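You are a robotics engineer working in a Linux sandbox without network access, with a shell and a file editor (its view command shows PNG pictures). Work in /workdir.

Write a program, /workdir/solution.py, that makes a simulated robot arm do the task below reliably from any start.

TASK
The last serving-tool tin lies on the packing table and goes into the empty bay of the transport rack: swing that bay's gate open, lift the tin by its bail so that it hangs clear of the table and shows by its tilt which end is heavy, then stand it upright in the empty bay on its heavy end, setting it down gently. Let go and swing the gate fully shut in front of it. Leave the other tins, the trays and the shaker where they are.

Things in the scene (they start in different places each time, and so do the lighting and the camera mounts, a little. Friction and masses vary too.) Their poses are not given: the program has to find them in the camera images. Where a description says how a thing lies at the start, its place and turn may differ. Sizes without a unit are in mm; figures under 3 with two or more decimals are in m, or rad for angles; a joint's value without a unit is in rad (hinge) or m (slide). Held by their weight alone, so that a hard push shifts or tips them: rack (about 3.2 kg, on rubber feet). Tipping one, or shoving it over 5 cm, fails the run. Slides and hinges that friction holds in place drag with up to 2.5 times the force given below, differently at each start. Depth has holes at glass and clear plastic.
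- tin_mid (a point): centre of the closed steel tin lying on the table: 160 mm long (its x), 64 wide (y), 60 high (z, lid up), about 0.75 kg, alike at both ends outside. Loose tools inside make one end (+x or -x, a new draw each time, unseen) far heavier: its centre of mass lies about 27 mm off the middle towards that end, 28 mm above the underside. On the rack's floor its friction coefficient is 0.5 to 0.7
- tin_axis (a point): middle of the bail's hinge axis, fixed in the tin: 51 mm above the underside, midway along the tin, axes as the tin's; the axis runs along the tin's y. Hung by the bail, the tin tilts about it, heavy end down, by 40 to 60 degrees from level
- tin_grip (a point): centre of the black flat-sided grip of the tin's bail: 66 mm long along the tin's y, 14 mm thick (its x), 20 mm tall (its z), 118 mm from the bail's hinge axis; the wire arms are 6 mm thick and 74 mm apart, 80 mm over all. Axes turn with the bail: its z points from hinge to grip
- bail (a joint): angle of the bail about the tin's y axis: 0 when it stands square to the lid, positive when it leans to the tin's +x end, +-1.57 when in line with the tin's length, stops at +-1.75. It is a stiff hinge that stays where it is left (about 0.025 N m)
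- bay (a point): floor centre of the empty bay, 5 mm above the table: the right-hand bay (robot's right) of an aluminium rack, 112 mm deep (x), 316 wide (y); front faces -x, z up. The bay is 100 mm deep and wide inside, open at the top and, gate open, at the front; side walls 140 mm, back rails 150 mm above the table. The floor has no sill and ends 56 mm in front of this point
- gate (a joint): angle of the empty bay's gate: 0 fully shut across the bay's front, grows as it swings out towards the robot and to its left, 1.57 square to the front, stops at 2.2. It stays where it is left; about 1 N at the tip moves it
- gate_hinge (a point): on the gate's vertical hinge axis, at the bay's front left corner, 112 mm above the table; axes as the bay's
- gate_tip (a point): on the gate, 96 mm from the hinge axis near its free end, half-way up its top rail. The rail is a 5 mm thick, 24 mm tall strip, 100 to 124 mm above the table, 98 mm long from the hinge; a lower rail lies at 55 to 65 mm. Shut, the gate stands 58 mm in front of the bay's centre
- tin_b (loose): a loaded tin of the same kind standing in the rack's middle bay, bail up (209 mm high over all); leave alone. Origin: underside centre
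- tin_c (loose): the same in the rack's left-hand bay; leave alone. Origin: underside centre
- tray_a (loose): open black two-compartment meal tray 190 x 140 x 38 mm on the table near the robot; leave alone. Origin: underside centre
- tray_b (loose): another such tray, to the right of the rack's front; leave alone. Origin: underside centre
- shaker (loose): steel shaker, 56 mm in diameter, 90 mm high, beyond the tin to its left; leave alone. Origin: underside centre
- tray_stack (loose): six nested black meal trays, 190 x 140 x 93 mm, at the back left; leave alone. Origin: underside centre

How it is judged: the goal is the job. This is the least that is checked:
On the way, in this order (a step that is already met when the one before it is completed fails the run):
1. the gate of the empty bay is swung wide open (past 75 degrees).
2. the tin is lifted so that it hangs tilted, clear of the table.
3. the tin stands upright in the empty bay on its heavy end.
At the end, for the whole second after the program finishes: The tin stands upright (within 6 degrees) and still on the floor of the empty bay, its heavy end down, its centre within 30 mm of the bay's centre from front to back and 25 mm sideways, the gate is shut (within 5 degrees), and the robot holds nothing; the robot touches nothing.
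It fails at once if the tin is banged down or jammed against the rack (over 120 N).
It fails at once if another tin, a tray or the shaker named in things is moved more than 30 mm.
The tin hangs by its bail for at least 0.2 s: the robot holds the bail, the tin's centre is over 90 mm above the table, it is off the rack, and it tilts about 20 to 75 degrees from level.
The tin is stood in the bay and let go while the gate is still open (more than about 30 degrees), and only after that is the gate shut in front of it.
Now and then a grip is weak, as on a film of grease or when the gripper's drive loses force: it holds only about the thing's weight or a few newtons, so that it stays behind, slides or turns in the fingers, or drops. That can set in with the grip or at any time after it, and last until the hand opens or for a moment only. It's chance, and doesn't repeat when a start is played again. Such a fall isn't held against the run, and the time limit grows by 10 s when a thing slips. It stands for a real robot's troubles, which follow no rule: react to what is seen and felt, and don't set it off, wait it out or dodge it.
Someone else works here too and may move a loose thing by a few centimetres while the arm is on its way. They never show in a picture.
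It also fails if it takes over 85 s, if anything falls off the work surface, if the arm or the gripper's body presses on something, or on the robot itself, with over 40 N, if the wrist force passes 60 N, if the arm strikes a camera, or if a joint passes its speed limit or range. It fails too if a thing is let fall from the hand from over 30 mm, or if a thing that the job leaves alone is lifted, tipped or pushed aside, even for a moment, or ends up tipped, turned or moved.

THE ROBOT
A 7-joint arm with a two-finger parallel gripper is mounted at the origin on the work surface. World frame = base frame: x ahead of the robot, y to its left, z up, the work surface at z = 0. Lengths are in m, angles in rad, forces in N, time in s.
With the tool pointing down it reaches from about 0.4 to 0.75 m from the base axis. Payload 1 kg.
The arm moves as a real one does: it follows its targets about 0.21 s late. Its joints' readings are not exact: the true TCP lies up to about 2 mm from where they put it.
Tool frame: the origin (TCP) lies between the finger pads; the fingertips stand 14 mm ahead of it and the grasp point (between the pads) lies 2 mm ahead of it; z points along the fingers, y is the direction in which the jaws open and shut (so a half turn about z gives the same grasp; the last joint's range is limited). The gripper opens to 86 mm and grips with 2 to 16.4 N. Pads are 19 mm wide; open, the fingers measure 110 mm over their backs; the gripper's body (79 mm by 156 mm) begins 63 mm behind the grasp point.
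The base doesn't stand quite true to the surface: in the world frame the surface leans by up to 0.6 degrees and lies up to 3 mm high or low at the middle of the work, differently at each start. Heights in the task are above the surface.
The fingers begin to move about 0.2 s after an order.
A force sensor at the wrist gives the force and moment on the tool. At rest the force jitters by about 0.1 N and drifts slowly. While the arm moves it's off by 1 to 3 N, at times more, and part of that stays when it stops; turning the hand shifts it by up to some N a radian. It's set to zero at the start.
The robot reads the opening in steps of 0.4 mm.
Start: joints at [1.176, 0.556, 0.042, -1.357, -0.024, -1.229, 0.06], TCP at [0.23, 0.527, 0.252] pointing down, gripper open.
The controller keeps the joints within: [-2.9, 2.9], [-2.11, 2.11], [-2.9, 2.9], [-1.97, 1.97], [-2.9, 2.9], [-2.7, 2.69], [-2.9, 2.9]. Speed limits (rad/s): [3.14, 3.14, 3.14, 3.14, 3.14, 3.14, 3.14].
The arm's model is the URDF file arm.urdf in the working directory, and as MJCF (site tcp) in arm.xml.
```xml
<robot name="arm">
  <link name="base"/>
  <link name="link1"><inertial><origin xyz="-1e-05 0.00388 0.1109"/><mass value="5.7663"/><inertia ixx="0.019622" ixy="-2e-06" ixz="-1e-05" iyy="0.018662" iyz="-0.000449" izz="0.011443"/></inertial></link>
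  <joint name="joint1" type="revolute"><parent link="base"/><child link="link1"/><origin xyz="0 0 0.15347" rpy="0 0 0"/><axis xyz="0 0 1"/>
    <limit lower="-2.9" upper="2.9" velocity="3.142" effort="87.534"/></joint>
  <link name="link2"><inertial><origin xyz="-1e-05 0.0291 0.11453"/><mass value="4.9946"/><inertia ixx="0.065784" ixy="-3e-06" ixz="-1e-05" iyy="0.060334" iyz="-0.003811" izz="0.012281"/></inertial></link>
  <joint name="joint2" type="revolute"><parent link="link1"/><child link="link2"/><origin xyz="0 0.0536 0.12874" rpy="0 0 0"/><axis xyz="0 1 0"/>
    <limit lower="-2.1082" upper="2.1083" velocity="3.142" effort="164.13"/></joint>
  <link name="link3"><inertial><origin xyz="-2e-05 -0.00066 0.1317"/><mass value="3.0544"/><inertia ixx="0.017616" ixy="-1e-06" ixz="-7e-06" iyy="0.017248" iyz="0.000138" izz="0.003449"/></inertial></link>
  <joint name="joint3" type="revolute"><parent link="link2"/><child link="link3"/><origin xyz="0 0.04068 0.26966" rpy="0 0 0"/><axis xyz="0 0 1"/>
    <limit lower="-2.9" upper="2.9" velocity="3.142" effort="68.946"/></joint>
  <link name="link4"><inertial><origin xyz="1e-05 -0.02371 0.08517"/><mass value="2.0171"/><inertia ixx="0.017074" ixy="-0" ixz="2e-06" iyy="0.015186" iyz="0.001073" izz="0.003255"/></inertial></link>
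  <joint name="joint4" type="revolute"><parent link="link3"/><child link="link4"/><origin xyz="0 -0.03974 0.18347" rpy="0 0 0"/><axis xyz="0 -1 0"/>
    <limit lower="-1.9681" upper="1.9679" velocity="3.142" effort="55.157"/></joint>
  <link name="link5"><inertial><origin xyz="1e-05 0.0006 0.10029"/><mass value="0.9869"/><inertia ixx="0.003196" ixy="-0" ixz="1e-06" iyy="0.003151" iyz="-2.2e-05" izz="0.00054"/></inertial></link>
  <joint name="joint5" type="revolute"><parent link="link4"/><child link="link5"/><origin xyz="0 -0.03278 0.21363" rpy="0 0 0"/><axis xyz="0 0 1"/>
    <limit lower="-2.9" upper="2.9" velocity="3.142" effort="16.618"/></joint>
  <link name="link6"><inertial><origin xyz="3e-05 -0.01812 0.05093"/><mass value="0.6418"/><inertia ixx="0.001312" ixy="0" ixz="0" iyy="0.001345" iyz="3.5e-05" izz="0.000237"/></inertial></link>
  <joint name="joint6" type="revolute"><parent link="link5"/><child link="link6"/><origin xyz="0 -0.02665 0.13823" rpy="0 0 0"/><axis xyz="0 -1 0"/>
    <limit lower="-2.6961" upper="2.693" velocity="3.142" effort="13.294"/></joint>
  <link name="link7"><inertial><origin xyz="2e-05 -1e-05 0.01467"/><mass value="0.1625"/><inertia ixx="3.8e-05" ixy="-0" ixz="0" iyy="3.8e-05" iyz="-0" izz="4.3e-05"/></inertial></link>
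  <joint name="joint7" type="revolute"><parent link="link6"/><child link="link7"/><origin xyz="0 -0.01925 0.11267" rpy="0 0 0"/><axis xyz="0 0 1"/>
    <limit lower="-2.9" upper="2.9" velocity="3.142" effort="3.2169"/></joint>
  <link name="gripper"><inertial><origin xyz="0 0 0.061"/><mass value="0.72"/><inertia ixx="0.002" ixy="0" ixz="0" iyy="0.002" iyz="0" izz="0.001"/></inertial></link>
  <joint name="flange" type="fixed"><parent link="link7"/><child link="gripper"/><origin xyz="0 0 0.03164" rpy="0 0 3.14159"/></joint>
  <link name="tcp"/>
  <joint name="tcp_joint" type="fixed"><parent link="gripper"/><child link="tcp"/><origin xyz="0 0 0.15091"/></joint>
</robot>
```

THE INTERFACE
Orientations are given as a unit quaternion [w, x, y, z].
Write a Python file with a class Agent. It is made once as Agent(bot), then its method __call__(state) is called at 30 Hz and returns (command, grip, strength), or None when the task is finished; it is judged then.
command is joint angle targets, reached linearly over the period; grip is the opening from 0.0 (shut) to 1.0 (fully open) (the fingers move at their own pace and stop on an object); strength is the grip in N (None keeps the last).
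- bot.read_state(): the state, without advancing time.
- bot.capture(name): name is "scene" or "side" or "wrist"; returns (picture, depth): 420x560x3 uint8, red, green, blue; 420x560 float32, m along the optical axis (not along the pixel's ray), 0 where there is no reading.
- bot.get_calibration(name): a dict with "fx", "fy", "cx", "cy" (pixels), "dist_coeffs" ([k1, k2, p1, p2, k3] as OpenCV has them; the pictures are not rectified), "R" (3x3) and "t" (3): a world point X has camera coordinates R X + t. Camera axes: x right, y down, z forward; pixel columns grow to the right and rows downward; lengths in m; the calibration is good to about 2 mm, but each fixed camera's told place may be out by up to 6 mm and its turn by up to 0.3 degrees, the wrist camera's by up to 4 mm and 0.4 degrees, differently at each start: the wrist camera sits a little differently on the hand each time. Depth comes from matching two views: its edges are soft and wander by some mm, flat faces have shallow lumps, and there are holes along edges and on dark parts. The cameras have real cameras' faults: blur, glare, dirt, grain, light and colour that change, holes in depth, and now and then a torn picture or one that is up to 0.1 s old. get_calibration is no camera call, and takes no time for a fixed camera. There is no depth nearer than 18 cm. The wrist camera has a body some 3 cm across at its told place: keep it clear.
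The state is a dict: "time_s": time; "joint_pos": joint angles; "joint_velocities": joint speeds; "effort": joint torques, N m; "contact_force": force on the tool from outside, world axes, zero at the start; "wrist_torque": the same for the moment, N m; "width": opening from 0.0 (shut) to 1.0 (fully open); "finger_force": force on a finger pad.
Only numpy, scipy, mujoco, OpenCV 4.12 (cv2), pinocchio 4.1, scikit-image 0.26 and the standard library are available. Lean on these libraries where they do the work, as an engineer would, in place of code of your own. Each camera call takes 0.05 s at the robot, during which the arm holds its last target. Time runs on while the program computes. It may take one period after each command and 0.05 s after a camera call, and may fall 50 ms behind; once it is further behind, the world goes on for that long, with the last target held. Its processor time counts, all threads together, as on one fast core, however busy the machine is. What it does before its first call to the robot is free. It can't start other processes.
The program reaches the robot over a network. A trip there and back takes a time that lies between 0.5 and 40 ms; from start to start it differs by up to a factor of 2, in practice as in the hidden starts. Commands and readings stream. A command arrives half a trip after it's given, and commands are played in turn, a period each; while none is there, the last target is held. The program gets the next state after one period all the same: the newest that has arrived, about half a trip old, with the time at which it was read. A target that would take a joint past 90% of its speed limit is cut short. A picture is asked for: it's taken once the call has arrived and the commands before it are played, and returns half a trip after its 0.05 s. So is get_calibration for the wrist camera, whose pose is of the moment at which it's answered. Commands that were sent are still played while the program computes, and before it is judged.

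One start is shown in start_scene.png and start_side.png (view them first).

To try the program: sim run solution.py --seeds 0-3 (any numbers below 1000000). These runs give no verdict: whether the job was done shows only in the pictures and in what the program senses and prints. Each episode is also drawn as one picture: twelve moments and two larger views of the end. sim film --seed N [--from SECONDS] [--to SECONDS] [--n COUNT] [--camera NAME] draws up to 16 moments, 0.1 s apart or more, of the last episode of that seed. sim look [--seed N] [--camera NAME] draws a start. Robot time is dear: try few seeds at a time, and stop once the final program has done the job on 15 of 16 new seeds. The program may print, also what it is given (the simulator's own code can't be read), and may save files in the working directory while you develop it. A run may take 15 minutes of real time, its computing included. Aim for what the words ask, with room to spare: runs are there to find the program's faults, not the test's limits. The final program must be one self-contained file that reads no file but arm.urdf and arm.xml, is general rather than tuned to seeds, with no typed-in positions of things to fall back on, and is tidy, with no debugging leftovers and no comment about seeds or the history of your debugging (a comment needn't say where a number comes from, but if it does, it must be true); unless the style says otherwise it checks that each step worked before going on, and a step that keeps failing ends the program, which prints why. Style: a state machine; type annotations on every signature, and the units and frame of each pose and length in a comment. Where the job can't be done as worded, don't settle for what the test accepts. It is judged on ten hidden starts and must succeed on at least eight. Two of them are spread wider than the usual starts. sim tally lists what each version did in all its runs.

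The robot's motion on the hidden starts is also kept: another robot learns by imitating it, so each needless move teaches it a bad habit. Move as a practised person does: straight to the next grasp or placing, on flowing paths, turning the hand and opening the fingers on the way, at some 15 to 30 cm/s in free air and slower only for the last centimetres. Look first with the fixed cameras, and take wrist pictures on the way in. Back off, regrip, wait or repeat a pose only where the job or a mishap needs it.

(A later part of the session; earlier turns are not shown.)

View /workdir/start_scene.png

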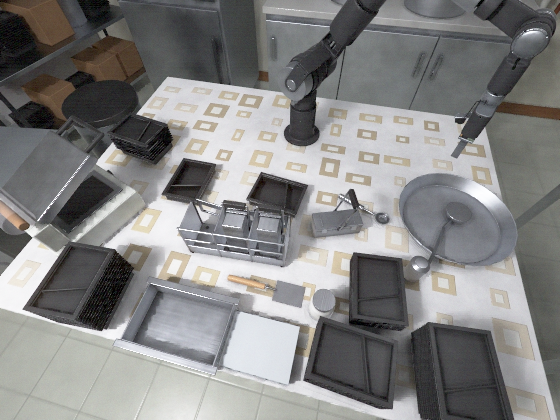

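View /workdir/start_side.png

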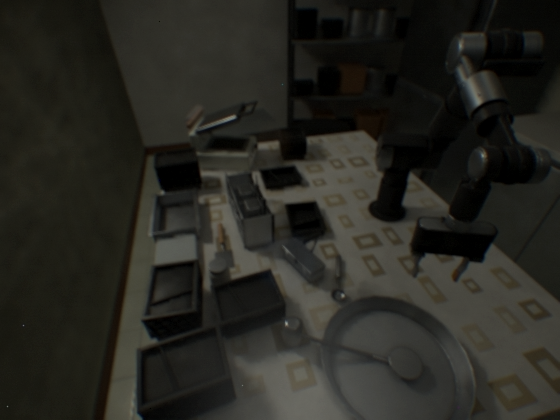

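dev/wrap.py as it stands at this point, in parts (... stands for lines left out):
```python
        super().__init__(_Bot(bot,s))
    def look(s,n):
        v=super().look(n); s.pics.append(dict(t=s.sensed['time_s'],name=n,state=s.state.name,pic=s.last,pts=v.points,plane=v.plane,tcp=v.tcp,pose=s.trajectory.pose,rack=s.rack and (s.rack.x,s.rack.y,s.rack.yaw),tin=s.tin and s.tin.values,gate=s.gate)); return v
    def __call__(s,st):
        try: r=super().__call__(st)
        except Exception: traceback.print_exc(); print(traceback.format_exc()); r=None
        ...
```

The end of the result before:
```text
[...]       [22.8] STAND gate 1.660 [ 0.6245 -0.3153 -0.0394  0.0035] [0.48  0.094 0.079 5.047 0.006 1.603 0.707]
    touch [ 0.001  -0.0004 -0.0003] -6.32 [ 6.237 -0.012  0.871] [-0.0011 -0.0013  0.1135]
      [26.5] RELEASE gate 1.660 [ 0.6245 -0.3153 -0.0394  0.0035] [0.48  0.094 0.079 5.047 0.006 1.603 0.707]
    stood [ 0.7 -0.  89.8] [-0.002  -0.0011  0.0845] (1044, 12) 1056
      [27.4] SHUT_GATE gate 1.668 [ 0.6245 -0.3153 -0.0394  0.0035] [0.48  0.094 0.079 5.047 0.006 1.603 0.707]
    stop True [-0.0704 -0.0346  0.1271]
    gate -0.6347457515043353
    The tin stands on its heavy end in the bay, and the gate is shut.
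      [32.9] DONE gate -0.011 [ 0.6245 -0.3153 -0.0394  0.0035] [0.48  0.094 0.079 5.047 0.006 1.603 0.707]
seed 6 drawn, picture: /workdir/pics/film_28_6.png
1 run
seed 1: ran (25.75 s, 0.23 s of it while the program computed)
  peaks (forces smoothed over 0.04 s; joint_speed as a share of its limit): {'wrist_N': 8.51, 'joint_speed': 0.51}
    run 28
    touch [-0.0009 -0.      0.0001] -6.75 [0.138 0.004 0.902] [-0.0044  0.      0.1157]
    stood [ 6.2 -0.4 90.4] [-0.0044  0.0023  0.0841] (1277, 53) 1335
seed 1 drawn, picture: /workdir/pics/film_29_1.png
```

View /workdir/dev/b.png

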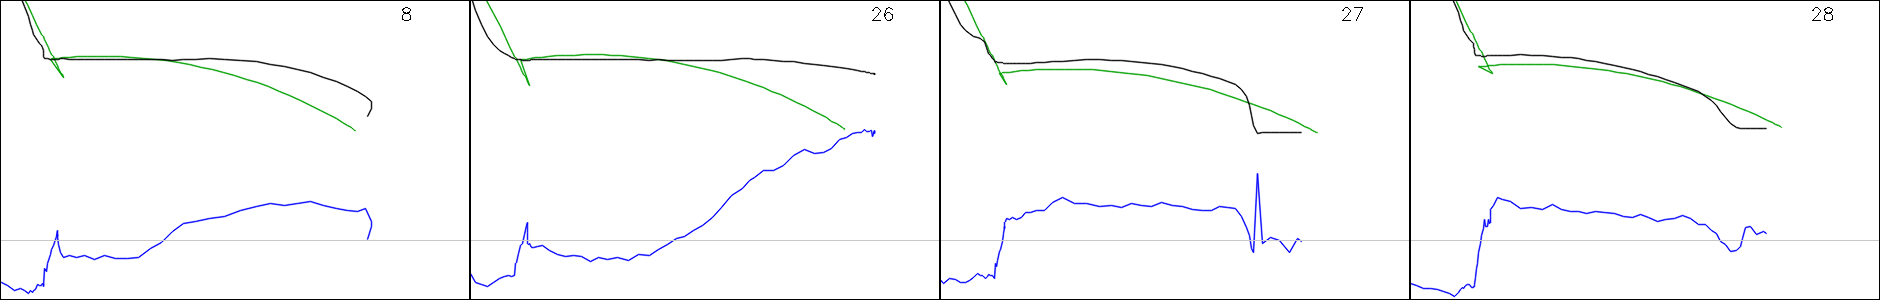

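```bash
cd /workdir/dev; python - <<'E'
from ed import *
import re
edit([
("            press = PRELOAD * (1 - u ** 3) * UP\n","            # Past its balance the tin needs holding back, not pressing down.\n            press = np.interp(pitch, [1.08, 1.27], [PRELOAD, 0.0]) * UP\n"),
("PRELOAD = 0.0022","PRELOAD = 0.0016"),
('''        ok = yield from self.feel([(outside(-0.13, 0.0, GATE_WORK_HEIGHT), CREEP)],
''','''        yield from self.feel([(outside(-0.13, 0.0, GATE_WORK_HEIGHT), CREEP)],
'''),
])
s=open('/workdir/solution.py').read()
s=re.sub(r'        print\("(touch|stood|stop|gate|found)".*\n','',s)
open('/workdir/solution.py','w').write(s)
w=open('wrap.py').read()
w=w.replace("    def __call__(s,st):","""    def stands_in_bay(s,tin,rack):
        print('  stood',np.degrees(tin.values[3:6]).round(1),rack.to_bay(tin.centre()).round(4)); return super().stands_in_bay(tin,rack)
    def __call__(s,st):""")
open('wrap.py','w').write(w)
E
cd ..; awk 'length>100{print FILENAME": "FNR}' solution.py; cat solution.py | sed -n '1,440p'
```

```bash
cd /workdir; sed -n '441,$p' solution.py
```

```text
solution.py: 1096
"""Stand the last tin on its heavy end in the rack's empty bay, and shut the gate on it.

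Units: m, rad, N, s. Frames:
  world  the robot's base frame.
  level  world x and y, with z the height above the table as seen in one picture.
  bay    origin on the table under the empty bay's centre; x into the rack, y left, z up.
  tin    origin in the middle of the bail's hinge axis; x along the tin, z through the lid.
  bail   the same origin and y; z from the hinge to the grip.
A hand pose is a 6-vector in the world frame: TCP x, y, z (m); yaw, the heading of the tool's
x axis, where the wrist camera sits (rad, not wrapped); and the x and y parts of the rotation
vector that tilts the tool away from straight down (rad).
"""
from __future__ import annotations

from collections import Counter, deque
from dataclasses import dataclass, replace
from enum import Enum, auto
from typing import Any, Callable, Generator

import cv2
import mujoco
import numpy as np
from scipy.optimize import least_squares
from scipy.spatial.transform import Rotation

Array = np.ndarray
Command = tuple[Array, float, float]  # joint targets (rad), opening (0 to 1), grip (N)
Steps = Generator[None, None, Any]    # yields once per control period

PERIOD = 1 / 30  # s
QUARTER = np.pi / 2  # rad
UP = np.array([0.0, 0.0, 1.0])

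# Arm and hand, m.
SHOULDER_HEIGHT = 0.282
WRIST_TO_TCP = 0.295
WRIST_REACH = (0.470, 0.790)  # least and greatest distance from shoulder to wrist
JAW_SPAN = 0.086
FINGER_HALF = 0.009           # half the thickness of the shut fingertips
EMPTY = 0.004                 # an opening with nothing between the fingers
FULL_GRIP = 16.4              # N
LAST_JOINT_RANGE = 2.75       # rad, short of its limit
JOINT_SPEED = 2.6             # rad/s, short of the limit

HAND_POINTS = np.array(       # tool frame: the gripper's body, the wrist camera, the fingers
    [[x, y, z] for x in np.linspace(-0.040, 0.040, 5) for y in np.linspace(-0.078, 0.078, 11)
     for z in np.linspace(-0.061, -0.136, 6) if z > -0.07 or abs(x) > 0.03 or abs(y) > 0.07]
    + [[x, y, z] for x in (0.056, 0.087) for y in (-0.001, 0.029) for z in (-0.115, -0.145)]
    + [[0, y, z] for y in (-0.03, 0.03) for z in (0.014, -0.01, -0.035)])

# Boxes are rows of centre x, y, z and half sizes x, y, z, in m.
TIN_BODY = np.array([[0, 0, -0.021, 0.080, 0.032, 0.030]])  # tin frame
BAIL_LENGTH = 0.118
BAIL_BOXES = np.array([[0, 0, BAIL_LENGTH, 0.007, 0.033, 0.010],  # bail frame
                       [0, 0.037, 0.060, 0.003, 0.003, 0.061],
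                       [0, -0.037, 0.060, 0.003, 0.003, 0.061]])
HINGE_HEIGHT = 0.051  # above the tin's underside
HALF_LENGTH = 0.080
TRAY_HEIGHT = 0.043   # just above the trays' rims

BAY_PITCH = 0.104
FLOOR_HEIGHT = 0.005
WALLS_Y = BAY_PITCH * (np.arange(4) - 0.5)
# Bay frame: side walls, hinge posts, back rails and the two other gates. Thin parts are their
# mid-planes, so that a fit cannot settle on the wrong face.
RACK_BOXES = np.array(
    [[0, y, 0.072, 0.052, 0, 0.068] for y in WALLS_Y]
    + [[-0.058, y - 0.002, 0.072, 0.003, 0.003, 0.068] for y in WALLS_Y[1:]]
    + [[0.053, BAY_PITCH, 0.077, 0, 0.158, 0.073],
       [-0.058, 1.5 * BAY_PITCH, 0.090, 0, BAY_PITCH, 0.034]])
STORED_TINS = np.array(  # bay frame: the bodies and the grips of the other two tins
    [[0, k * BAY_PITCH, 0.085, 0.030, 0.032, 0.080] for k in (1, 2)]
    + [[-0.021, k * BAY_PITCH, 0.150, 0.007, 0.040, 0.064] for k in (1, 2)])
GATE_HINGE = np.array([-0.058, 0.050])  # bay frame
GATE_HALF = 0.0025                      # half the rail's thickness
GATE_BOX = np.array([[0, -0.049, 0.09, 0, 0.049, 0.034]])  # shut; x, y from the hinge

# The plan. Heights are the TCP's above the table, m; speeds are in m/s.
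GATE_WORK_HEIGHT = 0.124
TRAVEL_HEIGHT = 0.265
CARRY_HEIGHT = 0.370
CARRY_LANE = -0.135  # bay x at which the hanging tin passes in front of the rack
GATE_OPEN = 1.68     # rad, aimed for
GATE_WIDE = 1.48     # rad, the least that lets the tin pass
FAST, BRISK, MEDIUM, GENTLE, SLOW, CREEP = 0.28, 0.20, 0.15, 0.10, 0.07, 0.015
TURN_SPEED = 1.9     # rad/s
PRELOAD = 0.0016     # m of give in the arm, which presses the tin's edge down so that it grips
KNOCK = 22.0         # N
MAX_TILT = 0.6       # rad, of the hand when it follows a leaning bail
FOLDED = 1.05        # rad; a bail that leans further is raised before it is grasped
MAX_TRIES = 4


def wrap(angle: float) -> float:
    return (angle + np.pi) % (2 * np.pi) - np.pi


def turn(axis: int, angle: float) -> Array:
    """Rotation matrix about a coordinate axis (0, 1, 2 for x, y, z)."""
    i, j = (axis + 1) % 3, (axis + 2) % 3
    matrix = np.eye(3)
    matrix[i, i] = matrix[j, j] = np.cos(angle)
    matrix[j, i] = np.sin(angle)
    matrix[i, j] = -matrix[j, i]
    return matrix


def box_distance(points: Array, boxes: Array) -> Array:
    """Signed distance (m) from each point to the nearest of the boxes, in their frame."""
    excess = np.abs(points[:, None] - boxes[:, :3]) - boxes[:, 3:]
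    outside = np.maximum(excess, 0)
    deepest = np.maximum(np.maximum(excess[..., 0], excess[..., 1]), excess[..., 2])
    return (np.sqrt(np.einsum("nbk,nbk->nb", outside, outside)) + np.minimum(deepest, 0)).min(1)


def thin(points: Array, count: int) -> Array:
    """At most `count` of the points, evenly picked."""
    if len(points) <= count:
        return points
    return points[np.linspace(0, len(points) - 1, count).astype(int)]


# ------------------------------------------------------------------------------- the things

@dataclass(frozen=True)
class Rack:
    x: float            # the empty bay's centre, world, m
    y: float
    yaw: float          # heading of the bay's x axis, world, rad
    table: float = 0.0  # world z of the table there, m

    def to_bay(self, points: Array) -> Array:
        """Level frame to bay frame, m."""
        return (points - [self.x, self.y, 0]) @ turn(2, self.yaw)

    def to_world(self, x: float, y: float, z: float) -> Array:
        """Bay frame to world frame, m."""
        return turn(2, self.yaw) @ [x, y, z] + [self.x, self.y, self.table]

    def distance(self, points: Array, gate: float) -> Array:
        """From level-frame points to the rack, its stored tins and the gate at this angle, m."""
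        local = self.to_bay(points)
        on_gate = (local - [*GATE_HINGE, 0]) @ turn(2, -gate)
        return np.minimum(box_distance(local, np.r_[RACK_BOXES, STORED_TINS]),
                          box_distance(on_gate, GATE_BOX))

    def by_gate(self, angle: float, radius: float, ahead: float, height: float) -> Array:
        """World point `radius` along the gate at `angle` and `ahead` to its outer side, m."""
        sin, cos = np.sin(angle), np.cos(angle)
        x, y = GATE_HINGE + radius * np.array([-sin, -cos]) + ahead * np.array([-cos, sin])
        return self.to_world(x, y, height)


@dataclass(frozen=True)
class Tin:
    """Level frame: hinge x, y, z (m); yaw, roll, pitch (+x end down) and the bail's lean (rad).

    The lean is about the hinge axis from the vertical, so it is pitch plus the bail's angle.
    """
    values: Array

    @property
    def hinge(self) -> Array:
        return self.values[:3]

    @property
    def yaw(self) -> float:
        return self.values[3]

    @property
    def roll(self) -> float:
        return self.values[4]

    @property
    def pitch(self) -> float:
        return self.values[5]

    @property
    def lean(self) -> float:
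        return self.values[6]

    @property
    def on_side(self) -> bool:
        """Whether the hinge axis is nearer upright than level."""
        return abs(np.sin(self.roll)) > 0.7

    @property
    def folded(self) -> bool:
        return abs(self.lean) > FOLDED and not self.on_side

    def axes(self, about_hinge: float) -> Array:
        """The tin's axes for its pitch, or the bail's for its lean, as columns."""
        return turn(2, self.yaw) @ turn(0, self.roll) @ turn(1, about_hinge)

    def grip(self, lean: float) -> Array:
        """Centre of the grip with the bail at this lean, level frame, m."""
        return self.hinge + BAIL_LENGTH * self.axes(lean)[:, 2]

    def jaw_yaw(self) -> float:
        """A hand yaw (world, rad) at which the jaws shut across the grip's flat sides."""
        across = self.axes(self.lean if self.on_side else 0.0)[:, 0]
        return np.arctan2(across[1], across[0]) + QUARTER

    def centre(self) -> Array:
        return self.hinge + self.axes(self.pitch) @ TIN_BODY[0, :3]

    def body_distance(self, points: Array) -> Array:
        return box_distance((points - self.hinge) @ self.axes(self.pitch), TIN_BODY)

    def bail_distance(self, points: Array) -> Array:
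        return box_distance((points - self.hinge) @ self.axes(self.lean), BAIL_BOXES)

    def distance(self, points: Array) -> Array:
        return np.minimum(self.body_distance(points), self.bail_distance(points))

    def with_value(self, index: int, value: float) -> Tin:
        values = self.values.copy()
        values[index] = value
        return Tin(values)


# ------------------------------------------------------------------------------- perception

@dataclass(frozen=True)
class View:
    points: Array  # level frame, m: what stands above the table
    plane: Array   # world z of the table is plane @ (x, y, 1), m
    tcp: Array     # world position of the TCP when the picture was taken, m

    def table(self, point: Array) -> float:
        """World z of the table under a point, m."""
        return float(self.plane @ [point[0], point[1], 1.0])


class Camera:
    """Turns a depth picture into points in the camera's frame."""

    def __init__(self, calibration: dict[str, Any], stride: int) -> None:
        c = calibration
        self.stride, self.focal = stride, c["fx"]
        self.axes = np.asarray(c["R"]).T               # world from camera, at the start
        self.origin = -self.axes @ np.asarray(c["t"])  # world, m, at the start
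        matrix = np.array([[c["fx"], 0, c["cx"]], [0, c["fy"], c["cy"]], [0, 0, 1]])
        rows, columns = np.mgrid[:420:stride, :560:stride]
        pixels = np.stack([columns, rows], -1).reshape(-1, 1, 2).astype(np.float32)
        rays = cv2.undistortPoints(pixels, matrix, np.asarray(c["dist_coeffs"]))[:, 0]
        self.rays = np.c_[rays, np.ones(len(rays), np.float32)]

    def points(self, depth: Array) -> Array:
        """Camera frame, m, without the smeared pixels along steps in depth."""
        kernel = np.ones((3, 3), np.uint8)
        step = cv2.dilate(depth, kernel) - cv2.erode(np.where(depth > 0, depth, np.inf), kernel)
        every = np.s_[::self.stride, ::self.stride]
        depth, step = depth[every].ravel(), step[every].ravel()
        good = (depth > 0) & (step < 14 * depth / self.focal)
        return self.rays[good] * depth[good, None]


def level(points: Array, tcp: Array) -> View | None:
    """Find the table among world points, and measure their heights from it."""
    radius = np.hypot(points[:, 0], points[:, 1])
    points = points[(points[:, 0] > 0.1) & (radius > 0.2) & (radius < 0.92)]
    low = thin(points[np.abs(points[:, 2]) < 0.035], 1500)
    if len(low) < 200:
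        return None
    design = np.c_[low[:, :2], np.ones(len(low))]
    plane = np.array([0, 0, np.percentile(low[:, 2], 35)])
    for band in (0.010, 0.006, 0.004, 0.003):
        near = np.abs(design @ plane - low[:, 2]) < band
        plane = np.linalg.lstsq(design[near], low[near, 2], rcond=None)[0]
    points[:, 2] -= points[:, :2] @ plane[:2] + plane[2]
    return View(points[points[:, 2] > 0.02], plane, tcp)


def plausible_table(z: float) -> float:
    """Bound a measured table height (world, m), which a late picture can falsify."""
    return float(np.clip(z, -0.008, 0.008))


class Grid:
    """A map of the table in world x and y, for coarse searches."""
    CELL = 0.006  # m
    CORNER = np.array([0.1, -0.75])  # world, m
    SHAPE = (140, 250)

    @classmethod
    def cells(cls, points: Array) -> tuple[Array, Array]:
        index = np.rint((points[:, :2] - cls.CORNER) / cls.CELL).astype(int)
        return tuple(np.clip(index, 0, np.array(cls.SHAPE) - 1).T)

    @classmethod
    def heights(cls, points: Array) -> Array:
        """The greatest height in each cell, m."""
        image = np.zeros(cls.SHAPE, np.float32)
        np.maximum.at(image, cls.cells(points), points[:, 2].astype(np.float32))
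        return image

    @classmethod
    def search(cls, mask: Array, weights: Callable[[Array], Array], reach: float, yaws: Array,
               count: int) -> list[tuple[float, float, float]]:
        """The best places (world x, y in m, and yaw) for a footprint of radius `reach`.

        `weights` scores points of the footprint's own frame for being set in `mask`.
        """
        half = int(reach / cls.CELL)
        offsets = np.mgrid[-half:half + 1, -half:half + 1].transpose(1, 2, 0) * cls.CELL
        mask = mask.astype(np.float32)
        scores = np.array([cv2.filter2D(mask, -1, weights(offsets @ turn(2, yaw)[:2, :2]),
                                        borderType=cv2.BORDER_CONSTANT) for yaw in yaws])
        best, found = scores.max(0), []
        for _ in range(count):
            i, j = np.unravel_index(best.argmax(), best.shape)
            x, y = cls.CORNER + cls.CELL * np.array([i, j])
            found.append((x, y, yaws[scores[:, i, j].argmax()]))
            best[max(i - 10, 0):i + 11, max(j - 10, 0):j + 11] = -np.inf
        return found


def rack_footprint(xy: Array) -> Array:
    """Weights for tall things around the rack's middle bay; xy in m."""
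    x, y = np.abs(xy[..., 0]), xy[..., 1]
    weights = -1.0 * ((x < 0.095) & (np.abs(y) < 0.195))
    weights[(x < 0.068) & (np.abs(y) < 0.168)] = 1
    weights[(x < 0.040) & (np.abs(y + BAY_PITCH) < 0.040)] = -2
    return weights.astype(np.float32)


def lid_footprint(xy: Array) -> Array:
    """Weights for things at the height of the lying tin's lid; xy in m."""
    x, y = np.abs(xy[..., 0]), np.abs(xy[..., 1])
    return (2.0 * ((x < 0.082) & (y < 0.034)) - ((x < 0.104) & (y < 0.056))).astype(np.float32)


def fit_rack(points: Array, guess: Rack, gates: tuple[float, ...], noise: float) -> Rack | None:
    """Fit the rack's frame to the points within each of the `gates` (m) in turn."""
    rack = guess
    points = points[points[:, 2] < 0.153]
    points = thin(points[np.hypot(points[:, 0] - rack.x, points[:, 1] - rack.y) < 0.3], 2500)
    for gate in gates:
        local = rack.to_bay(points)
        distance = box_distance(local, RACK_BOXES)
        low_in_front = (local[:, 0] < -0.05) & (local[:, 2] < 0.095)  # perhaps a fallen tin
        near = thin(points[(distance < gate) & (distance < box_distance(local, STORED_TINS))
                           & ~low_in_front], 300)
        if len(near) < 80:
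            return None
        fit = least_squares(lambda v: box_distance(Rack(*v).to_bay(near), RACK_BOXES),
                            [rack.x, rack.y, rack.yaw], loss="soft_l1", f_scale=noise,
                            x_scale=[0.01, 0.01, 0.1], ftol=1e-3, max_nfev=10)
        rack = Rack(*fit.x)
    return rack if np.median(np.abs(fit.fun)) < 2 * noise else None


def find_rack(points: Array) -> Rack | None:
    """Search the whole table for the rack with its two stored tins."""
    tall = Grid.heights(points[points[:, 2] < 0.23]) > 0.115
    for x, y, yaw in Grid.search(tall, rack_footprint, 0.22, np.radians(np.arange(-60, 61, 6)), 3):
        guess = Rack(x + BAY_PITCH * np.sin(yaw), y - BAY_PITCH * np.cos(yaw), yaw)
        rack = fit_rack(points, guess, (0.02, 0.012), 0.003)
        if rack is not None:
            tops = rack.to_bay(points[np.abs(points[:, 2] - 0.165) < 0.008])
            if min((box_distance(tops, box[None]) < 0.008).sum() for box in STORED_TINS[:2]) > 40:
                return rack
    return None


def gate_angle(points: Array, rack: Rack) -> float | None:
    """The gate's angle (rad), from the line of its top rail."""
    local = rack.to_bay(points[(points[:, 2] > 0.098) & (points[:, 2] < 0.130)])
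    x, y = (local[:, :2] - GATE_HINGE).T
    radius, bearing = np.hypot(x, y), np.arctan2(-x, -y)
    keep = (radius > 0.020) & (radius < 0.090) & (bearing > -0.25) & (bearing < 2.4)
    radius, bearing = radius[keep], bearing[keep]
    angles = np.arange(0, 2.25, 0.02)
    peak = angles[((np.abs(bearing - angles[:, None]) < 0.08) @ radius).argmax()]
    along, across = radius * np.cos(bearing - peak), radius * np.sin(bearing - peak)
    rail = (np.abs(across) < 0.008) & (along > 0)
    if rail.sum() < 10:
        return None
    # The line may miss the hinge a little, as the rack's fitted place is not exact.
    design = np.r_[np.c_[along[rail], np.ones(rail.sum())], [[0, np.sqrt(0.03 * rail.sum())]]]
    return float(peak + np.linalg.lstsq(design, np.r_[across[rail], 0], rcond=None)[0][0])


LYING = [0, 1, 3, 6]       # which of a Tin's values a fit may change
BODY = [0, 1, 2, 3, 4, 5]
FREE = [0, 1, 2, 3, 4, 5, 6]


def fit_tin(points: Array, tin: Tin, free: list[int], gates: tuple[float, ...],
            noise: float) -> Tin:
    """Fit the tin to the points within each of the `gates` (m) in turn."""
    measure = Tin.distance if 6 in free else Tin.body_distance
    scale = np.array([0.01, 0.01, 0.01, 0.1, 0.1, 0.1, 0.1])[free]
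    for gate in gates:
        near = thin(points[measure(tin, points) < gate], 500)
        if len(near) < 20:
            break
        start = tin.values

        def moved(step: Array) -> Tin:
            values = start.copy()
            values[free] += (step - 1) * scale
            return Tin(values)

        fit = least_squares(lambda step: np.r_[measure(moved(step), near), 0.0005 * (step - 1)],
                            np.ones(len(free)), loss="soft_l1", f_scale=noise, ftol=1e-3,
                            max_nfev=10)
        tin = moved(fit.x)
    return tin


def aim_bail(points: Array, tin: Tin) -> Tin:
    """Turn the bail to where most points lie at the grip's distance from the hinge."""
    x, y, z = ((points - tin.hinge) @ tin.axes(0.0)).T
    bearing = np.arctan2(x, z)[(np.abs(np.hypot(x, z) - BAIL_LENGTH - 0.004) < 0.02)
                               & (np.abs(y) < 0.042)]
    leans = tin.pitch + np.linspace(-1.75, 1.75, 71)
    votes = np.exp(-((bearing - leans[:, None]) / 0.08) ** 2).sum(1)
    return tin.with_value(6, leans[votes.argmax()])


def support(points: Array, tin: Tin, tolerance: float) -> tuple[int, int]:
    """How many of the points lie on the tin's body, and how many on its bail."""
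    return (int((np.abs(tin.body_distance(points)) < tolerance).sum()),
            int((tin.bail_distance(points) < tolerance).sum()))


def around(points: Array, centre: Array, radius: float) -> Array:
    """The points within `radius` (m) of `centre` in x and y."""
    return thin(points[np.hypot(*(points[:, :2] - centre[:2]).T) < radius], 3000)


def find_lying_tin(points: Array) -> Tin | None:
    """Search the whole table for a lid with a bail above it."""
    lid = Grid.heights(points[np.abs(points[:, 2] - 0.060) < 0.009]) > 0
    for x, y, yaw in Grid.search(lid, lid_footprint, 0.12, np.radians(np.arange(0, 180, 10)), 4):
        tin = Tin(np.array([x, y, HINGE_HEIGHT, yaw, 0, 0, 0]))
        near = around(points[points[:, 2] > TRAY_HEIGHT], tin.hinge, 0.16)
        tin = fit_tin(near, aim_bail(near, tin), LYING, (0.012,), 0.003)
```

```text
        body, bail = support(near, tin, 0.007)
        if body > 120 and bail > 12:
            return tin
    return None


def find_fallen_tin(points: Array) -> Tin | None:
    """Fit the tin, however it rests, to points that the rest of the scene does not explain."""
    high = points[points[:, 2] > TRAY_HEIGHT]
    if len(high) < 60:
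        return None
    taken = cv2.dilate((Grid.heights(high) > 0).astype(np.uint8), np.ones((3, 3), np.uint8))
    labels = cv2.connectedComponents(taken)[1][Grid.cells(high)]
    blob = high[labels == np.bincount(labels).argmax()]
    points = thin(around(points, np.median(blob, 0), 0.2), 700)
    flat = [(0, 0, 0), (0, QUARTER, 0), (0, -QUARTER, 0)]  # extra yaw, roll and pitch, rad
    propped = flat + [(0, 0, 0.3), (0, 0, -0.3)]
    on_end = [(k * QUARTER, 0, QUARTER) for k in range(4)]
    guesses = []
    for height, to_centre, turns in ((0.062, 0.031, flat), (0.092, 0.031, propped),
                                     (0.162, HALF_LENGTH, on_end)):
        top = blob[np.abs(blob[:, 2] - height) < 0.016]
        if len(top) < 0.15 * len(blob):
            continue
        (x, y), (length, width), degrees = cv2.minAreaRect(top[:, :2].astype(np.float32))
        yaw = np.radians(degrees) + (QUARTER if width > length else 0)
        for extra, roll, pitch in turns:
            at_origin = Tin(np.array([0, 0, 0, yaw + extra, roll, pitch, 0]))
            hinge = [x, y, np.median(top[:, 2]) - to_centre] - at_origin.centre()
            guesses.append(Tin(np.r_[hinge, at_origin.values[3:]]))
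    fits = [fit_tin(points, aim_bail(points, fit_tin(points, guess, BODY, (0.025,), 0.002)),
                    FREE, (0.015, 0.008), 0.002) for guess in guesses]
    best = max(fits, key=lambda tin: (np.abs(tin.distance(points)) < 0.004).sum(), default=None)
    if best is None:
        return None
    body, bail = support(points, best, 0.005)
    return best if body > 0.3 * len(points) and bail > 10 else None


def find_hanging_tin(points: Array, hinge: Array, yaw: float) -> Tin | None:
    """Fit the tin below the hand; its x axis is turned to point at its lower end."""
    points = points[np.linalg.norm(points - hinge, axis=1) < 0.11]
    points = thin(points[np.abs((points - hinge) @ turn(2, yaw)[:, 1]) < 0.055], 1200)
    if len(points) < 150:
        return None
    guesses = [Tin(np.r_[hinge, heading, 0, pitch, 0]) for heading in (yaw, yaw + np.pi)
               for pitch in (0.15, 0.45, 0.7, 0.9, 1.1, 1.35, 1.57)]
    tin = min(guesses, key=lambda t: np.minimum(np.abs(t.body_distance(points)), 0.02).sum())
    tin = fit_tin(points, tin, BODY, (0.02, 0.006), 0.001)
    return tin if support(points, tin, 0.003)[0] > 0.4 * len(points) else None


# ----------------------------------------------------------------------------------- motion

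def hand_pose(position: Array, yaw: float, tilt: Array = np.zeros(3)) -> Array:
    """A hand pose from a world position (m), a yaw and a level rotation vector (rad)."""
    return np.r_[position, yaw, tilt[:2]]


class Arm:
    """Kinematics."""

    def __init__(self) -> None:
        self.model = mujoco.MjModel.from_xml_path("arm.xml")
        self.data = mujoco.MjData(self.model)
        self.lower, self.upper = (self.model.jnt_range + [0.02, -0.02]).T

    def forward(self, joints: Array) -> tuple[Array, Array]:
        """World position (m) and axes of the tool."""
        self.data.qpos[:] = joints
        mujoco.mj_kinematics(self.model, self.data)
        return self.data.site_xpos[0].copy(), self.data.site_xmat[0].reshape(3, 3).copy()

    @staticmethod
    def tool_axes(pose: Array) -> Array:
        """Axes of the tool at a hand pose, leaned just enough to keep the wrist in reach."""
        axes = (Rotation.from_rotvec([pose[4], pose[5], 0]).as_matrix()
                @ turn(2, pose[3]) @ np.diag([1.0, -1.0, -1.0]))
        to_shoulder = SHOULDER_HEIGHT * UP - pose[:3]
        span = np.linalg.norm(to_shoulder)
        reach = np.linalg.norm(to_shoulder + WRIST_TO_TCP * axes[:, 2])
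        sides = np.array([reach, np.clip(reach, *WRIST_REACH)])
        now, wanted = np.arccos(np.clip(
            (span ** 2 + WRIST_TO_TCP ** 2 - sides ** 2) / (2 * span * WRIST_TO_TCP), -1, 1))
        normal = np.cross(to_shoulder, -axes[:, 2])
        lean = (wanted - now) * normal / np.linalg.norm(normal)
        return Rotation.from_rotvec(lean).as_matrix() @ axes

    def inverse(self, pose: Array, joints: Array) -> Array:
        """Joint angles near `joints` for a hand pose, with the elbow kept upright."""
        goal, jacobian = self.tool_axes(pose), np.zeros((6, 7))
        for _ in range(3):
            position, axes = self.forward(joints)
            mujoco.mj_comPos(self.model, self.data)
            mujoco.mj_jacSite(self.model, self.data, jacobian[:3], jacobian[3:], 0)
            error = np.r_[pose[:3] - position, Rotation.from_matrix(goal @ axes.T).as_rotvec()]
            posture = -0.02 * joints[2] * np.eye(7)[2]
            step = posture + jacobian.T @ np.linalg.solve(
                jacobian @ jacobian.T + 1e-5 * np.eye(6), error - jacobian @ posture)
            joints = np.clip(joints + step, self.lower, self.upper)
        return joints


@dataclass
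class Stroke:
    """One movement: `path` maps progress (0 to 1) to a change of hand pose. Times in s."""
    path: Callable[[float], Array]
    cruise: float  # when it starts to slow down
    ramp: float    # time to speed up, and to slow down
    age: float = 0.0

    def offset(self) -> Array:
        def covered(time: float) -> float:
            u = min(max(time / self.ramp, 0.0), 1.0)
            return self.ramp * (u ** 3 - u ** 4 / 2) + max(time - self.ramp, 0.0)

        return self.path((covered(self.age) - covered(self.age - self.cruise)) / self.cruise)


class Trajectory:
    """The commanded hand pose: a sum of strokes, which blend where they overlap in time."""

    def __init__(self, pose: Array) -> None:
        self.strokes: list[Stroke] = []
        self.base = self.pose = self.goal = pose

    def add(self, path: Callable[[float], Array], speed: float, ramp: float) -> None:
        """Start along `path` (progress to hand pose), taking up any gap from the last goal."""
        start, gap = self.goal, path(0.0) - self.goal
        steps = np.diff([path(u) - (1 - u) * gap for u in np.linspace(0, 1, 9)], axis=0)
        cruise = max(np.linalg.norm(steps[:, :3], axis=1).sum() / speed,
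                     np.linalg.norm(steps[:, 3:], axis=1).sum() / TURN_SPEED, 2 * PERIOD)
        self.strokes.append(Stroke(lambda u: path(u) - (1 - u) * gap - start, cruise, ramp))
        self.goal = path(1.0)

    def add_line(self, pose: Array, speed: float, ramp: float) -> None:
        start = self.goal
        self.add(lambda u: start + u * (pose - start), speed, ramp)

    def slowing(self) -> bool:
        """Whether every stroke has begun to slow down, so that the next can blend in."""
        return all(stroke.age >= stroke.cruise for stroke in self.strokes)

    def advance(self) -> Array:
        for stroke in list(self.strokes):
            stroke.age += PERIOD
            if stroke.age >= stroke.cruise + stroke.ramp:
                self.base = self.base + stroke.path(1.0)
                self.strokes.remove(stroke)
        self.pose = self.base + sum(stroke.offset() for stroke in self.strokes)
        return self.pose


# ---------------------------------------------------------------------------- state machine

class State(Enum):
    SURVEY = auto()
    OPEN_GATE = auto()
    GRASP = auto()
    LIFT = auto()
    CARRY = auto()
    STAND = auto()
    RELEASE = auto()
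    SHUT_GATE = auto()
    DONE = auto()
    # Only after a mishap:
    FIND_TIN = auto()
    RAISE_BAIL = auto()
    BACK_OUT = auto()


class Mishap(Exception):
    """A step did not work; the machine goes on in state `then`."""

    def __init__(self, reason: str, then: State) -> None:
        super().__init__(reason)
        self.then = then


class Agent:
    def __init__(self, bot: Any) -> None:
        self.bot, self.arm = bot, Arm()
        self.cameras = {name: Camera(bot.get_calibration(name), stride)
                        for name, stride in (("scene", 1), ("side", 1), ("wrist", 2))}
        self.sensed = bot.read_state()
        self.joints = np.array(self.sensed["joint_pos"])
        position, axes = self.arm.forward(self.joints)
        wrist = self.cameras["wrist"]
        self.mount = axes.T @ (wrist.origin - position), axes.T @ wrist.axes  # tool frame, m
        tilt = np.cross(-UP, axes[:, 2])
        self.trajectory = Trajectory(hand_pose(position, np.arctan2(axes[1, 0], axes[0, 0]), tilt))
        self.opening = JAW_SPAN                       # m
        self.forces: deque[Array] = deque(maxlen=12)  # world, N
        self.holding = False
        self.rack: Rack | None = None
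        self.gate = 0.0       # rad
        self.tin: Tin | None = None
        self.tin_table = 0.0  # world z of the table under the tin, m
        self.grasp_yaw = 0.0  # the hand's yaw for taking the bail, world, rad
        self.fixtures = np.zeros(Grid.SHAPE, np.float32)  # heights of all but tin and rack, m
        self.heavy_side: float | None = None  # heading of the heavy end less the hand's yaw, rad
        self.state = State.SURVEY
        self.machine = self.run()

    def __call__(self, state: dict[str, Any]) -> Command | None:
        self.sensed = state
        self.forces.append(np.asarray(state["contact_force"]))
        try:
            next(self.machine)
        except StopIteration:
            return None
        step = self.arm.inverse(self.trajectory.advance(), self.joints) - self.joints
        self.joints = self.joints + step / max(1.0, np.abs(step).max() / (JOINT_SPEED * PERIOD))
        return self.joints, self.opening / JAW_SPAN, FULL_GRIP

    def run(self) -> Steps:
        handlers = {State.SURVEY: self.survey, State.OPEN_GATE: self.open_gate,
                    State.GRASP: self.grasp, State.LIFT: self.lift, State.CARRY: self.carry,
                    State.STAND: self.stand, State.RELEASE: self.release,
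                    State.SHUT_GATE: self.shut_gate, State.FIND_TIN: self.find_tin,
                    State.RAISE_BAIL: self.raise_bail, State.BACK_OUT: self.back_out}
        failures: Counter[State] = Counter()
        repeat = False
        while self.state is not State.DONE:
            try:
                if repeat:
                    yield from self.wait(0.3)  # a fresh, steadier picture may settle it
                self.state, repeat = (yield from handlers[self.state]()), False
            except Mishap as mishap:
                failures[self.state] += 1
                print(f"{self.sensed['time_s']:.1f} s, {self.state.name}: {mishap}")
                if failures[self.state] >= MAX_TRIES:
                    print(f"Giving up: {self.state.name} failed {MAX_TRIES} times.")
                    return
                self.state, repeat = mishap.then, mishap.then is self.state
        print("The tin stands on its heavy end in the bay, and the gate is shut.")

    # ------------------------------------------------------------------------------ sensing

    def tcp(self) -> Array:
        """Measured TCP position, world, m."""
        return self.arm.forward(self.sensed["joint_pos"])[0]

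    def width(self) -> float:
        """Measured opening, m."""
        return self.sensed["width"] * JAW_SPAN

    def force(self, samples: int = 3) -> Array:
        """Mean of the latest forces on the tool, world, N."""
        return np.mean(list(self.forces)[-samples:], axis=0)

    def look(self, name: str) -> View:
        camera = self.cameras[name]
        for _ in range(3):
            before = self.bot.read_state()
            depth = self.bot.capture(name)[1]
            after = self.sensed = self.bot.read_state()
            # The picture dates from one camera call before the latest reading.
            share = min(0.05 / max(after["time_s"] - before["time_s"], 1e-3), 1.0)
            tcp, tool = self.arm.forward(share * np.asarray(before["joint_pos"])
                                         + (1 - share) * np.asarray(after["joint_pos"]))
            origin, axes = camera.origin, camera.axes
            if name == "wrist":
                origin, axes = tcp + tool @ self.mount[0], tool @ self.mount[1]
            view = level(camera.points(depth) @ axes.T + origin, tcp)
            if view is not None:
                return view
        raise Mishap(f"the {name} camera does not show the table", self.state)

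    def see_rack(self, view: View) -> Rack | None:
        rack = fit_rack(view.points, self.rack, (0.025, 0.007), 0.0015)
        return rack and replace(rack, table=view.table([rack.x, rack.y]))

    def note_gate(self, view: View, rack: Rack | None) -> bool:
        """Take the gate's angle from a view, if it shows; returns whether it does."""
        angle = rack and gate_angle(view.points, rack)
        if angle is not None:
            self.gate = angle
        return angle is not None

    def see_gate(self) -> Rack:
        """Measure the gate's angle in a wrist picture; returns the rack as seen there."""
        for _ in range(2):
            view = self.look("wrist")
            rack = self.see_rack(view)
            if self.note_gate(view, rack):
                return replace(rack, table=plausible_table(rack.table))
        raise Mishap("the wrist camera does not find the gate", self.state)

    def unexplained(self, points: Array, rack: Rack, margin: float) -> Array:
        """The points that belong neither to the rack nor to the other things first seen."""
        points = thin(points[points[:, 2] > self.fixtures[Grid.cells(points)] + 0.012], 4000)
        return points[rack.distance(points, self.gate) > margin]

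    def see_resting_tin(self) -> None:
        """Refine the pose of the tin, which may have been moved since it was last seen."""
        view = self.look("wrist")
        points = around(self.unexplained(view.points, self.rack, 0.009), self.tin.hinge, 0.19)
        tin = self.tin
        for _ in range(4):
            last, tin = tin, fit_tin(points, tin, FREE, (0.025,), 0.003)
            tin = fit_tin(points, aim_bail(points, tin), FREE, (0.010, 0.005), 0.001)
            if np.linalg.norm(tin.hinge - last.hinge) < 0.012 and abs(tin.yaw - last.yaw) < 0.1:
                break
        body, bail = support(points, tin, 0.003)
        if bail < 25 or body + bail < 0.8 * (tin.distance(points) < 0.015).sum():
            tin = find_fallen_tin(points)
        if tin is None:
            raise Mishap("the tin is not where it was", State.FIND_TIN)
        self.tin, self.tin_table = tin, plausible_table(view.table(tin.hinge))

    def see_held_tin(self) -> tuple[View, Tin]:
        for _ in range(3):
            view = self.look("wrist")
            hinge = view.tcp - (view.table(view.tcp) + BAIL_LENGTH) * UP
            tin = find_hanging_tin(view.points, hinge, self.trajectory.pose[3] + QUARTER)
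< truncated lines 317-462 >
... self.trajectory.add_line(pose, FAST, 0.6)

    def pinch(self, tilt: float, depth: float) -> Steps:
        """Come down along `tilt` (rad) to `depth` (m) past the grip's centre, and close on it."""
        if min(self.clearance(self.over_grip(self.tin.lean, tilt, back))
               for back in (0.035, 0.015, -depth)) < 0.006:
            raise Mishap("there is no room for the hand at the bail", State.FIND_TIN)
        yield from self.go(self.over_grip(self.tin.lean, tilt, 0.035), MEDIUM, 0.25)
        yield from self.go(self.over_grip(self.tin.lean, tilt, -depth), GENTLE, 0.25)
        yield from self.arrive(0.008)
        self.opening = 0.0
        yield from self.tick()

    def confirm_pinch(self) -> Steps:
        yield from self.until(lambda: self.width() < 0.028 and self.sensed["finger_force"] > 1, 0.9)
        yield from self.wait(0.07)
        if not 0.010 < self.width() < 0.028:
            raise Mishap(f"the fingers shut to {1000 * self.width():.0f} mm, not on the grip",
                         State.FIND_TIN)
        self.holding = True

    def let_go(self, opening: float) -> Steps:
        self.holding, self.opening = False, opening
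        yield from self.until(lambda: self.width() > min(opening - 0.003, 0.025), 0.8)

    # ------------------------------------------------------------------------------- states

    def survey(self) -> Steps:
        """Find the rack, its gate and the tin with the fixed cameras."""
        scene, side = self.look("scene").points, self.look("side").points
        self.rack = find_rack(scene)
        if self.rack is None:
            raise Mishap("the rack is not to be seen", State.SURVEY)
        self.gate = max(gate_angle(scene, self.rack) or 0.0, 0.0)
        points = np.r_[scene, side]
        x, y, z = self.rack.to_bay(points).T
        by_rack = (np.abs(x) < 0.075) & (np.abs(y - BAY_PITCH) < 0.175)
        by_gate = (np.hypot(x - GATE_HINGE[0], y - GATE_HINGE[1]) < 0.12) & (z > TRAY_HEIGHT)
        points = points[~by_rack & ~by_gate & (z < 0.23)]
        self.tin = find_lying_tin(points)
        if self.tin is None:
            raise Mishap("the tin is not to be seen", State.SURVEY)
        heights = Grid.heights(points[self.tin.distance(points) > 0.025])
        self.fixtures = cv2.dilate(cv2.medianBlur(heights, 3), np.ones((3, 3), np.uint8))
        yield from self.tick()
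        return State.OPEN_GATE

    def open_gate(self) -> Steps:
        """Put the shut fingers down behind the gate and sweep it open."""
        def behind(angle: float, gap: float, height: float) -> Array:
            position = self.rack.by_gate(angle, 0.074, -(GATE_HALF + FINGER_HALF + gap), height)
            # Turning with the gate keeps the hand's body and camera off the stored tins.
            return hand_pose(position, self.rack.yaw + 1.10 - 0.85 * angle)

        self.opening = 0.0
        yield from self.rise(TRAVEL_HEIGHT - 0.025)
        yield from self.go(behind(self.gate, 0.013, TRAVEL_HEIGHT), FAST, 0.6)
        yield from self.go(behind(self.gate, 0.013, 0.188), GENTLE, 0.5)
        self.rack = self.see_gate()
        start = self.gate
        yield from self.go(behind(start, 0.013, 0.160), MEDIUM, 0.25)
        yield from self.go(behind(start, 0.013, GATE_WORK_HEIGHT), MEDIUM, 0.25)
        yield from self.wait(0.07)
        yield from self.follow(lambda u: behind(start + u * (GATE_OPEN - start), 0.0,
                                                GATE_WORK_HEIGHT), GENTLE, 0.3)
        yield from self.wait(0.13)
        yield from self.go(behind(GATE_OPEN, 0.006, TRAVEL_HEIGHT - 0.02), BRISK, 0.3)
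        self.head_for_tin()
        yield from self.until(lambda: self.tcp()[2] > 0.20, 0.5)
        self.see_gate()
        if self.gate < GATE_WIDE:
            self.brake()
            raise Mishap(f"the gate is open only {np.degrees(self.gate):.0f} degrees",
                         State.OPEN_GATE)
        return State.GRASP

    def grasp(self) -> Steps:
        """Take the bail's grip across its flat sides, looking at it on the way down."""
        yield from self.until(self.trajectory.slowing)
        # Look from just outside the wrist camera's blind range.
        back = 0.052 if self.tin.axes(self.tin.lean)[2, 2] > 0.85 else 0.105
        yield from self.go(self.over_grip(self.tin.lean, self.best_tilt(), back), GENTLE, 0.5)
        self.see_resting_tin()
        if self.tin.folded:
            return State.RAISE_BAIL
        yield from self.pinch(self.best_tilt(), 0.002)
        if self.tin.hinge[2] < 0.07:  # on end, the tin is too near for depth
            points = around(self.look("wrist").points, self.tin.hinge, 0.15)
            tin = fit_tin(points[points[:, 2] > TRAY_HEIGHT], self.tin, [0, 1, 3], (0.02,), 0.002)
            if abs((tin.hinge - self.tin.hinge) @ self.tin.axes(0.0)[:, 1]) > 0.012:
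                raise Mishap("the tin was moved as the hand came down", State.FIND_TIN)
        yield from self.confirm_pinch()
        return State.LIFT

    def lift(self) -> Steps:
        """Bring the bail upright, lift the tin, and read from its tilt which end is heavy."""
        tin, start = self.tin, self.trajectory.goal
        # A tin on end has to swing back about its bottom edge as it rises.
        axes, bail = tin.axes(tin.pitch), tin.axes(tin.lean)[:, 2]
        back = -0.06 * abs(axes[2, 0]) * axes[:, 2] * [1, 1, 0]

        def upright(u: float) -> Array:
            swung = (1 - u) * bail + u * UP
            shift = BAIL_LENGTH * (swung / np.linalg.norm(swung) - bail) + u * (back + 0.012 * UP)
            return hand_pose(start[:3] + shift, start[3], (1 - u) * start[4:])

        clear = tin.hinge[2] + 0.19  # TCP height at which the tin is sure to hang
        if start[2] < clear:
            yield from self.follow(upright, GENTLE, 0.3)
        self.trajectory.add_line(self.raised(CARRY_HEIGHT - 0.015), MEDIUM, 0.4)
        yield from self.until(lambda: self.tcp()[2] > clear, 2.0)
        _, tin = self.see_held_tin()
        if not 0.4 < tin.pitch < 1.3:
            raise Mishap(f"the tin hangs at {np.degrees(tin.pitch):.0f} degrees", State.LIFT)
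        self.heavy_side = wrap(tin.yaw - start[3])
        yield from self.until(self.trajectory.slowing)
        return State.CARRY

    def carry(self) -> Steps:
        """Carry the tin past the rack's front and over the gate, heavy end towards the bay."""
        yield from self.rise(CARRY_HEIGHT - 0.015)
        rack, start = self.rack, self.trajectory.goal
        end = rack.to_world(CARRY_LANE + 0.015, 0.0, CARRY_HEIGHT)
        yaw = self.reachable_yaws(rack.yaw - self.heavy_side, end, 2 * np.pi)[0]
        x, y, _ = rack.to_bay(start[:3])
        if x > CARRY_LANE and y > 0.3:
            corner = rack.to_world(CARRY_LANE, 0.29, CARRY_HEIGHT)
            first, second = np.linalg.norm(corner - start[:3]), np.linalg.norm(end - corner)
            part = start[3] + (yaw - start[3]) * first / (first + second)
            yield from self.go(hand_pose(corner, part), 0.24, 0.6)
        yield from self.go(hand_pose(end, yaw), 0.24, 0.6)
        yield from self.wait(0.2)
        yield from self.go(hand_pose(rack.to_world(-0.095, 0, CARRY_HEIGHT - 0.04), yaw), SLOW)
        return State.STAND

    def stand(self) -> Steps:
        """Touch the heavy end's edge down in the bay, and swing the tin upright about it."""
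        view, tin = self.see_held_tin()
        rack = self.see_rack(view)
        if rack is None:
            raise Mishap("the wrist camera does not find the rack", State.STAND)
        earlier = self.rack
        if np.hypot(rack.x - earlier.x, rack.y - earlier.y) < 0.012:  # unmoved: use both views
            rack = Rack((rack.x + earlier.x) / 2, (rack.y + earlier.y) / 2,
                        (rack.yaw + earlier.yaw) / 2, rack.table)
        self.rack = replace(rack, table=plausible_table(rack.table))
        # Turn and tilt the hand so that the hinge axis lies level and square across the bay.
        forward = turn(2, rack.yaw)[:, 0]
        yaw, tilt = self.trajectory.goal[3] + wrap(rack.yaw - tin.yaw), -tin.roll * forward

        def strut(pitch: float) -> Array:
            """From the tin's lowest edge to its hinge, world, m."""
            return turn(2, rack.yaw) @ turn(1, pitch) @ [-HALF_LENGTH, 0, HINGE_HEIGHT]

        hinge_to_tcp = (turn(2, rack.yaw) @ tin.axes(0.0).T
                        @ (view.tcp - tin.hinge - view.table(tin.hinge) * UP))
        touch = rack.to_world(-0.030, 0, FLOOR_HEIGHT) + strut(tin.pitch) + hinge_to_tcp
        # Landing on a forward slope starts the tin turning the right way.
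        glide = UP - 0.5 * forward
        hanging = self.force(12)[2]
        legs = [(hand_pose(touch + above * glide, yaw, tilt), speed)
                for above, speed in ((0.05, MEDIUM), (0.006, GENTLE), (-0.018, CREEP))]
        if not (yield from self.feel(legs, lambda: self.force(2)[2] > hanging + 3.5)):
            raise Mishap("the tin does not meet the bay's floor", State.BACK_OUT)
        start = self.trajectory.goal
        if start[2] > touch[2] + 0.02:
            raise Mishap("the tin catches on the rack", State.BACK_OUT)

        def swing(u: float) -> Array:
            pitch = tin.pitch + u * (QUARTER - tin.pitch)
            # Past its balance the tin needs holding back, not pressing down.
            press = np.interp(pitch, [1.08, 1.27], [PRELOAD, 0.0]) * UP
            return start + np.r_[strut(pitch) - strut(tin.pitch) - press, 0, 0, 0]

        self.trajectory = Trajectory(swing(0.0))
        yield from self.follow(swing, 0.055, 0.4)
        yield from self.arrive(0.003)
        if self.tcp()[2] > self.trajectory.goal[2] + 0.004:
            raise Mishap("the tin skidded and did not come upright", State.BACK_OUT)
        lower = self.trajectory.goal - np.r_[0.008 * UP, 0, 0, 0]
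        if not (yield from self.feel([(lower, CREEP)], lambda: self.force()[2] > hanging + 5.5)):
            raise Mishap("the floor does not take the tin's weight", State.BACK_OUT)
        return State.RELEASE

    def release(self) -> Steps:
        """Let go, rise off the bail, and check that the tin stands in the bay."""
        yield from self.let_go(0.036)
        yield from self.go(self.raised(TRAVEL_HEIGHT + 0.015), MEDIUM, 0.3)
        hinge = self.rack.to_world(0.021, 0, FLOOR_HEIGHT + HALF_LENGTH) - self.rack.table * UP
        yield from self.until(lambda: self.tcp()[2] > 0.235, 0.5)
        view = self.look("wrist")
        rack = self.see_rack(view) or self.rack
        self.note_gate(view, rack)
        points = around(self.unexplained(view.points, rack, 0.007), hinge, 0.07)
        tin = fit_tin(points, Tin(np.r_[hinge, rack.yaw, 0, QUARTER, 0]), BODY, (0.02, 0.005), 0.001)
        if support(points, tin, 0.003)[0] < 150 or not self.stands_in_bay(tin, rack):
            raise Mishap("the tin does not seem to stand in the bay", State.FIND_TIN)
        return State.SHUT_GATE

    def shut_gate(self) -> Steps:
        """Put the shut fingers down outside the gate and sweep it against its stop."""
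        def outside(angle: float, gap: float, height: float) -> Array:
            position = self.rack.by_gate(angle, 0.084, GATE_HALF + FINGER_HALF + gap, height)
            # At this yaw the hand's body and camera pass between the bails in the rack.
            return hand_pose(position, self.rack.yaw - 0.44)

        self.opening = 0.0
        yield from self.rise(0.23)
        start, nearly = self.gate, min(self.gate, 0.06)
        yield from self.go(outside(start, 0.016, TRAVEL_HEIGHT - 0.01), BRISK, 0.5)
        yield from self.go(outside(start, 0.016, 0.160), BRISK, 0.5)
        yield from self.go(outside(start, 0.016, GATE_WORK_HEIGHT), GENTLE, 0.3)
        yield from self.wait(0.07)
        yield from self.follow(lambda u: outside(start + u * (nearly - start), 0.0,
                                                 GATE_WORK_HEIGHT), GENTLE, 0.3)
        inward = turn(2, self.rack.yaw)[:, 0]
        dragging = self.force(8) @ inward
        yield from self.feel([(outside(-0.13, 0.0, GATE_WORK_HEIGHT), CREEP)],
                             lambda: self.force(2) @ inward < dragging - 4)
        yield from self.go(outside(0.0, 0.025, 0.225), MEDIUM, 0.3)
        yield from self.arrive(0.015)
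        self.see_gate()
        if self.gate > 0.055:
            raise Mishap(f"the gate is still open {np.degrees(self.gate):.0f} degrees",
                         State.SHUT_GATE)
        return State.DONE

    def find_tin(self) -> Steps:
        """Open the hand, draw back and look where the tin has come to rest."""
        yield from self.let_go(0.060)
        yield from self.rise(0.29)
        yield from self.arrive(0.005)
        yield from self.wait(0.2)
        view = self.look("wrist")
        rack = self.see_rack(view) or self.rack
        self.note_gate(view, rack)
        tin = find_fallen_tin(self.unexplained(view.points, rack, 0.009))
        if tin is None:
            points = self.unexplained(self.look("scene").points, self.rack, 0.015)
            points = points[(points[:, 2] > TRAY_HEIGHT) & (points[:, 2] < 0.19)]
            points = around(points, self.tcp(), 0.35)
            if len(points) > 30:
                spot = np.r_[np.median(points[:, :2], axis=0), CARRY_HEIGHT]
                yield from self.rise(0.33)
                yield from self.go(hand_pose(spot, self.trajectory.goal[3]), BRISK)
            raise Mishap("the wrist camera does not find the tin", State.FIND_TIN)
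        self.tin, self.tin_table = tin, plausible_table(view.table(tin.hinge))
        if self.heavy_side is not None and self.stands_in_bay(tin, rack):
            return State.SHUT_GATE
        if self.gate < GATE_WIDE:
            return State.OPEN_GATE
        self.head_for_tin()
        return State.GRASP

    def raise_bail(self) -> Steps:
        """Pinch a folded bail across its narrow sides and swing it half-way up."""
        lean, tilt = self.tin.lean, self.best_tilt()
        goal = np.copysign(FOLDED - 0.3, lean)
        self.opening = 0.035
        yield from self.pinch(tilt, 0.0)
        yield from self.confirm_pinch()

        def swing(u: float, back: float = 0.0) -> Array:
            return self.over_grip(lean + u * (goal - lean), tilt + u * (goal - lean), back)

        yield from self.follow(swing, GENTLE)
        yield from self.arrive(0.003)
        yield from self.let_go(0.045)
        yield from self.go(swing(1.0, 0.05), MEDIUM)
        self.tin = self.tin.with_value(6, goal)
        self.head_for_tin()
        return State.GRASP

    def back_out(self) -> Steps:
        """Take the tin back up out of the bay, the way it went in."""
        goal = self.trajectory.goal
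        x, y, z = self.rack.to_bay(goal[:3])
        yield from self.go(hand_pose(self.rack.to_world(min(x, -0.05), y, max(z, 0.225) + 0.01),
                                     goal[3]), SLOW)
        return State.CARRY
```

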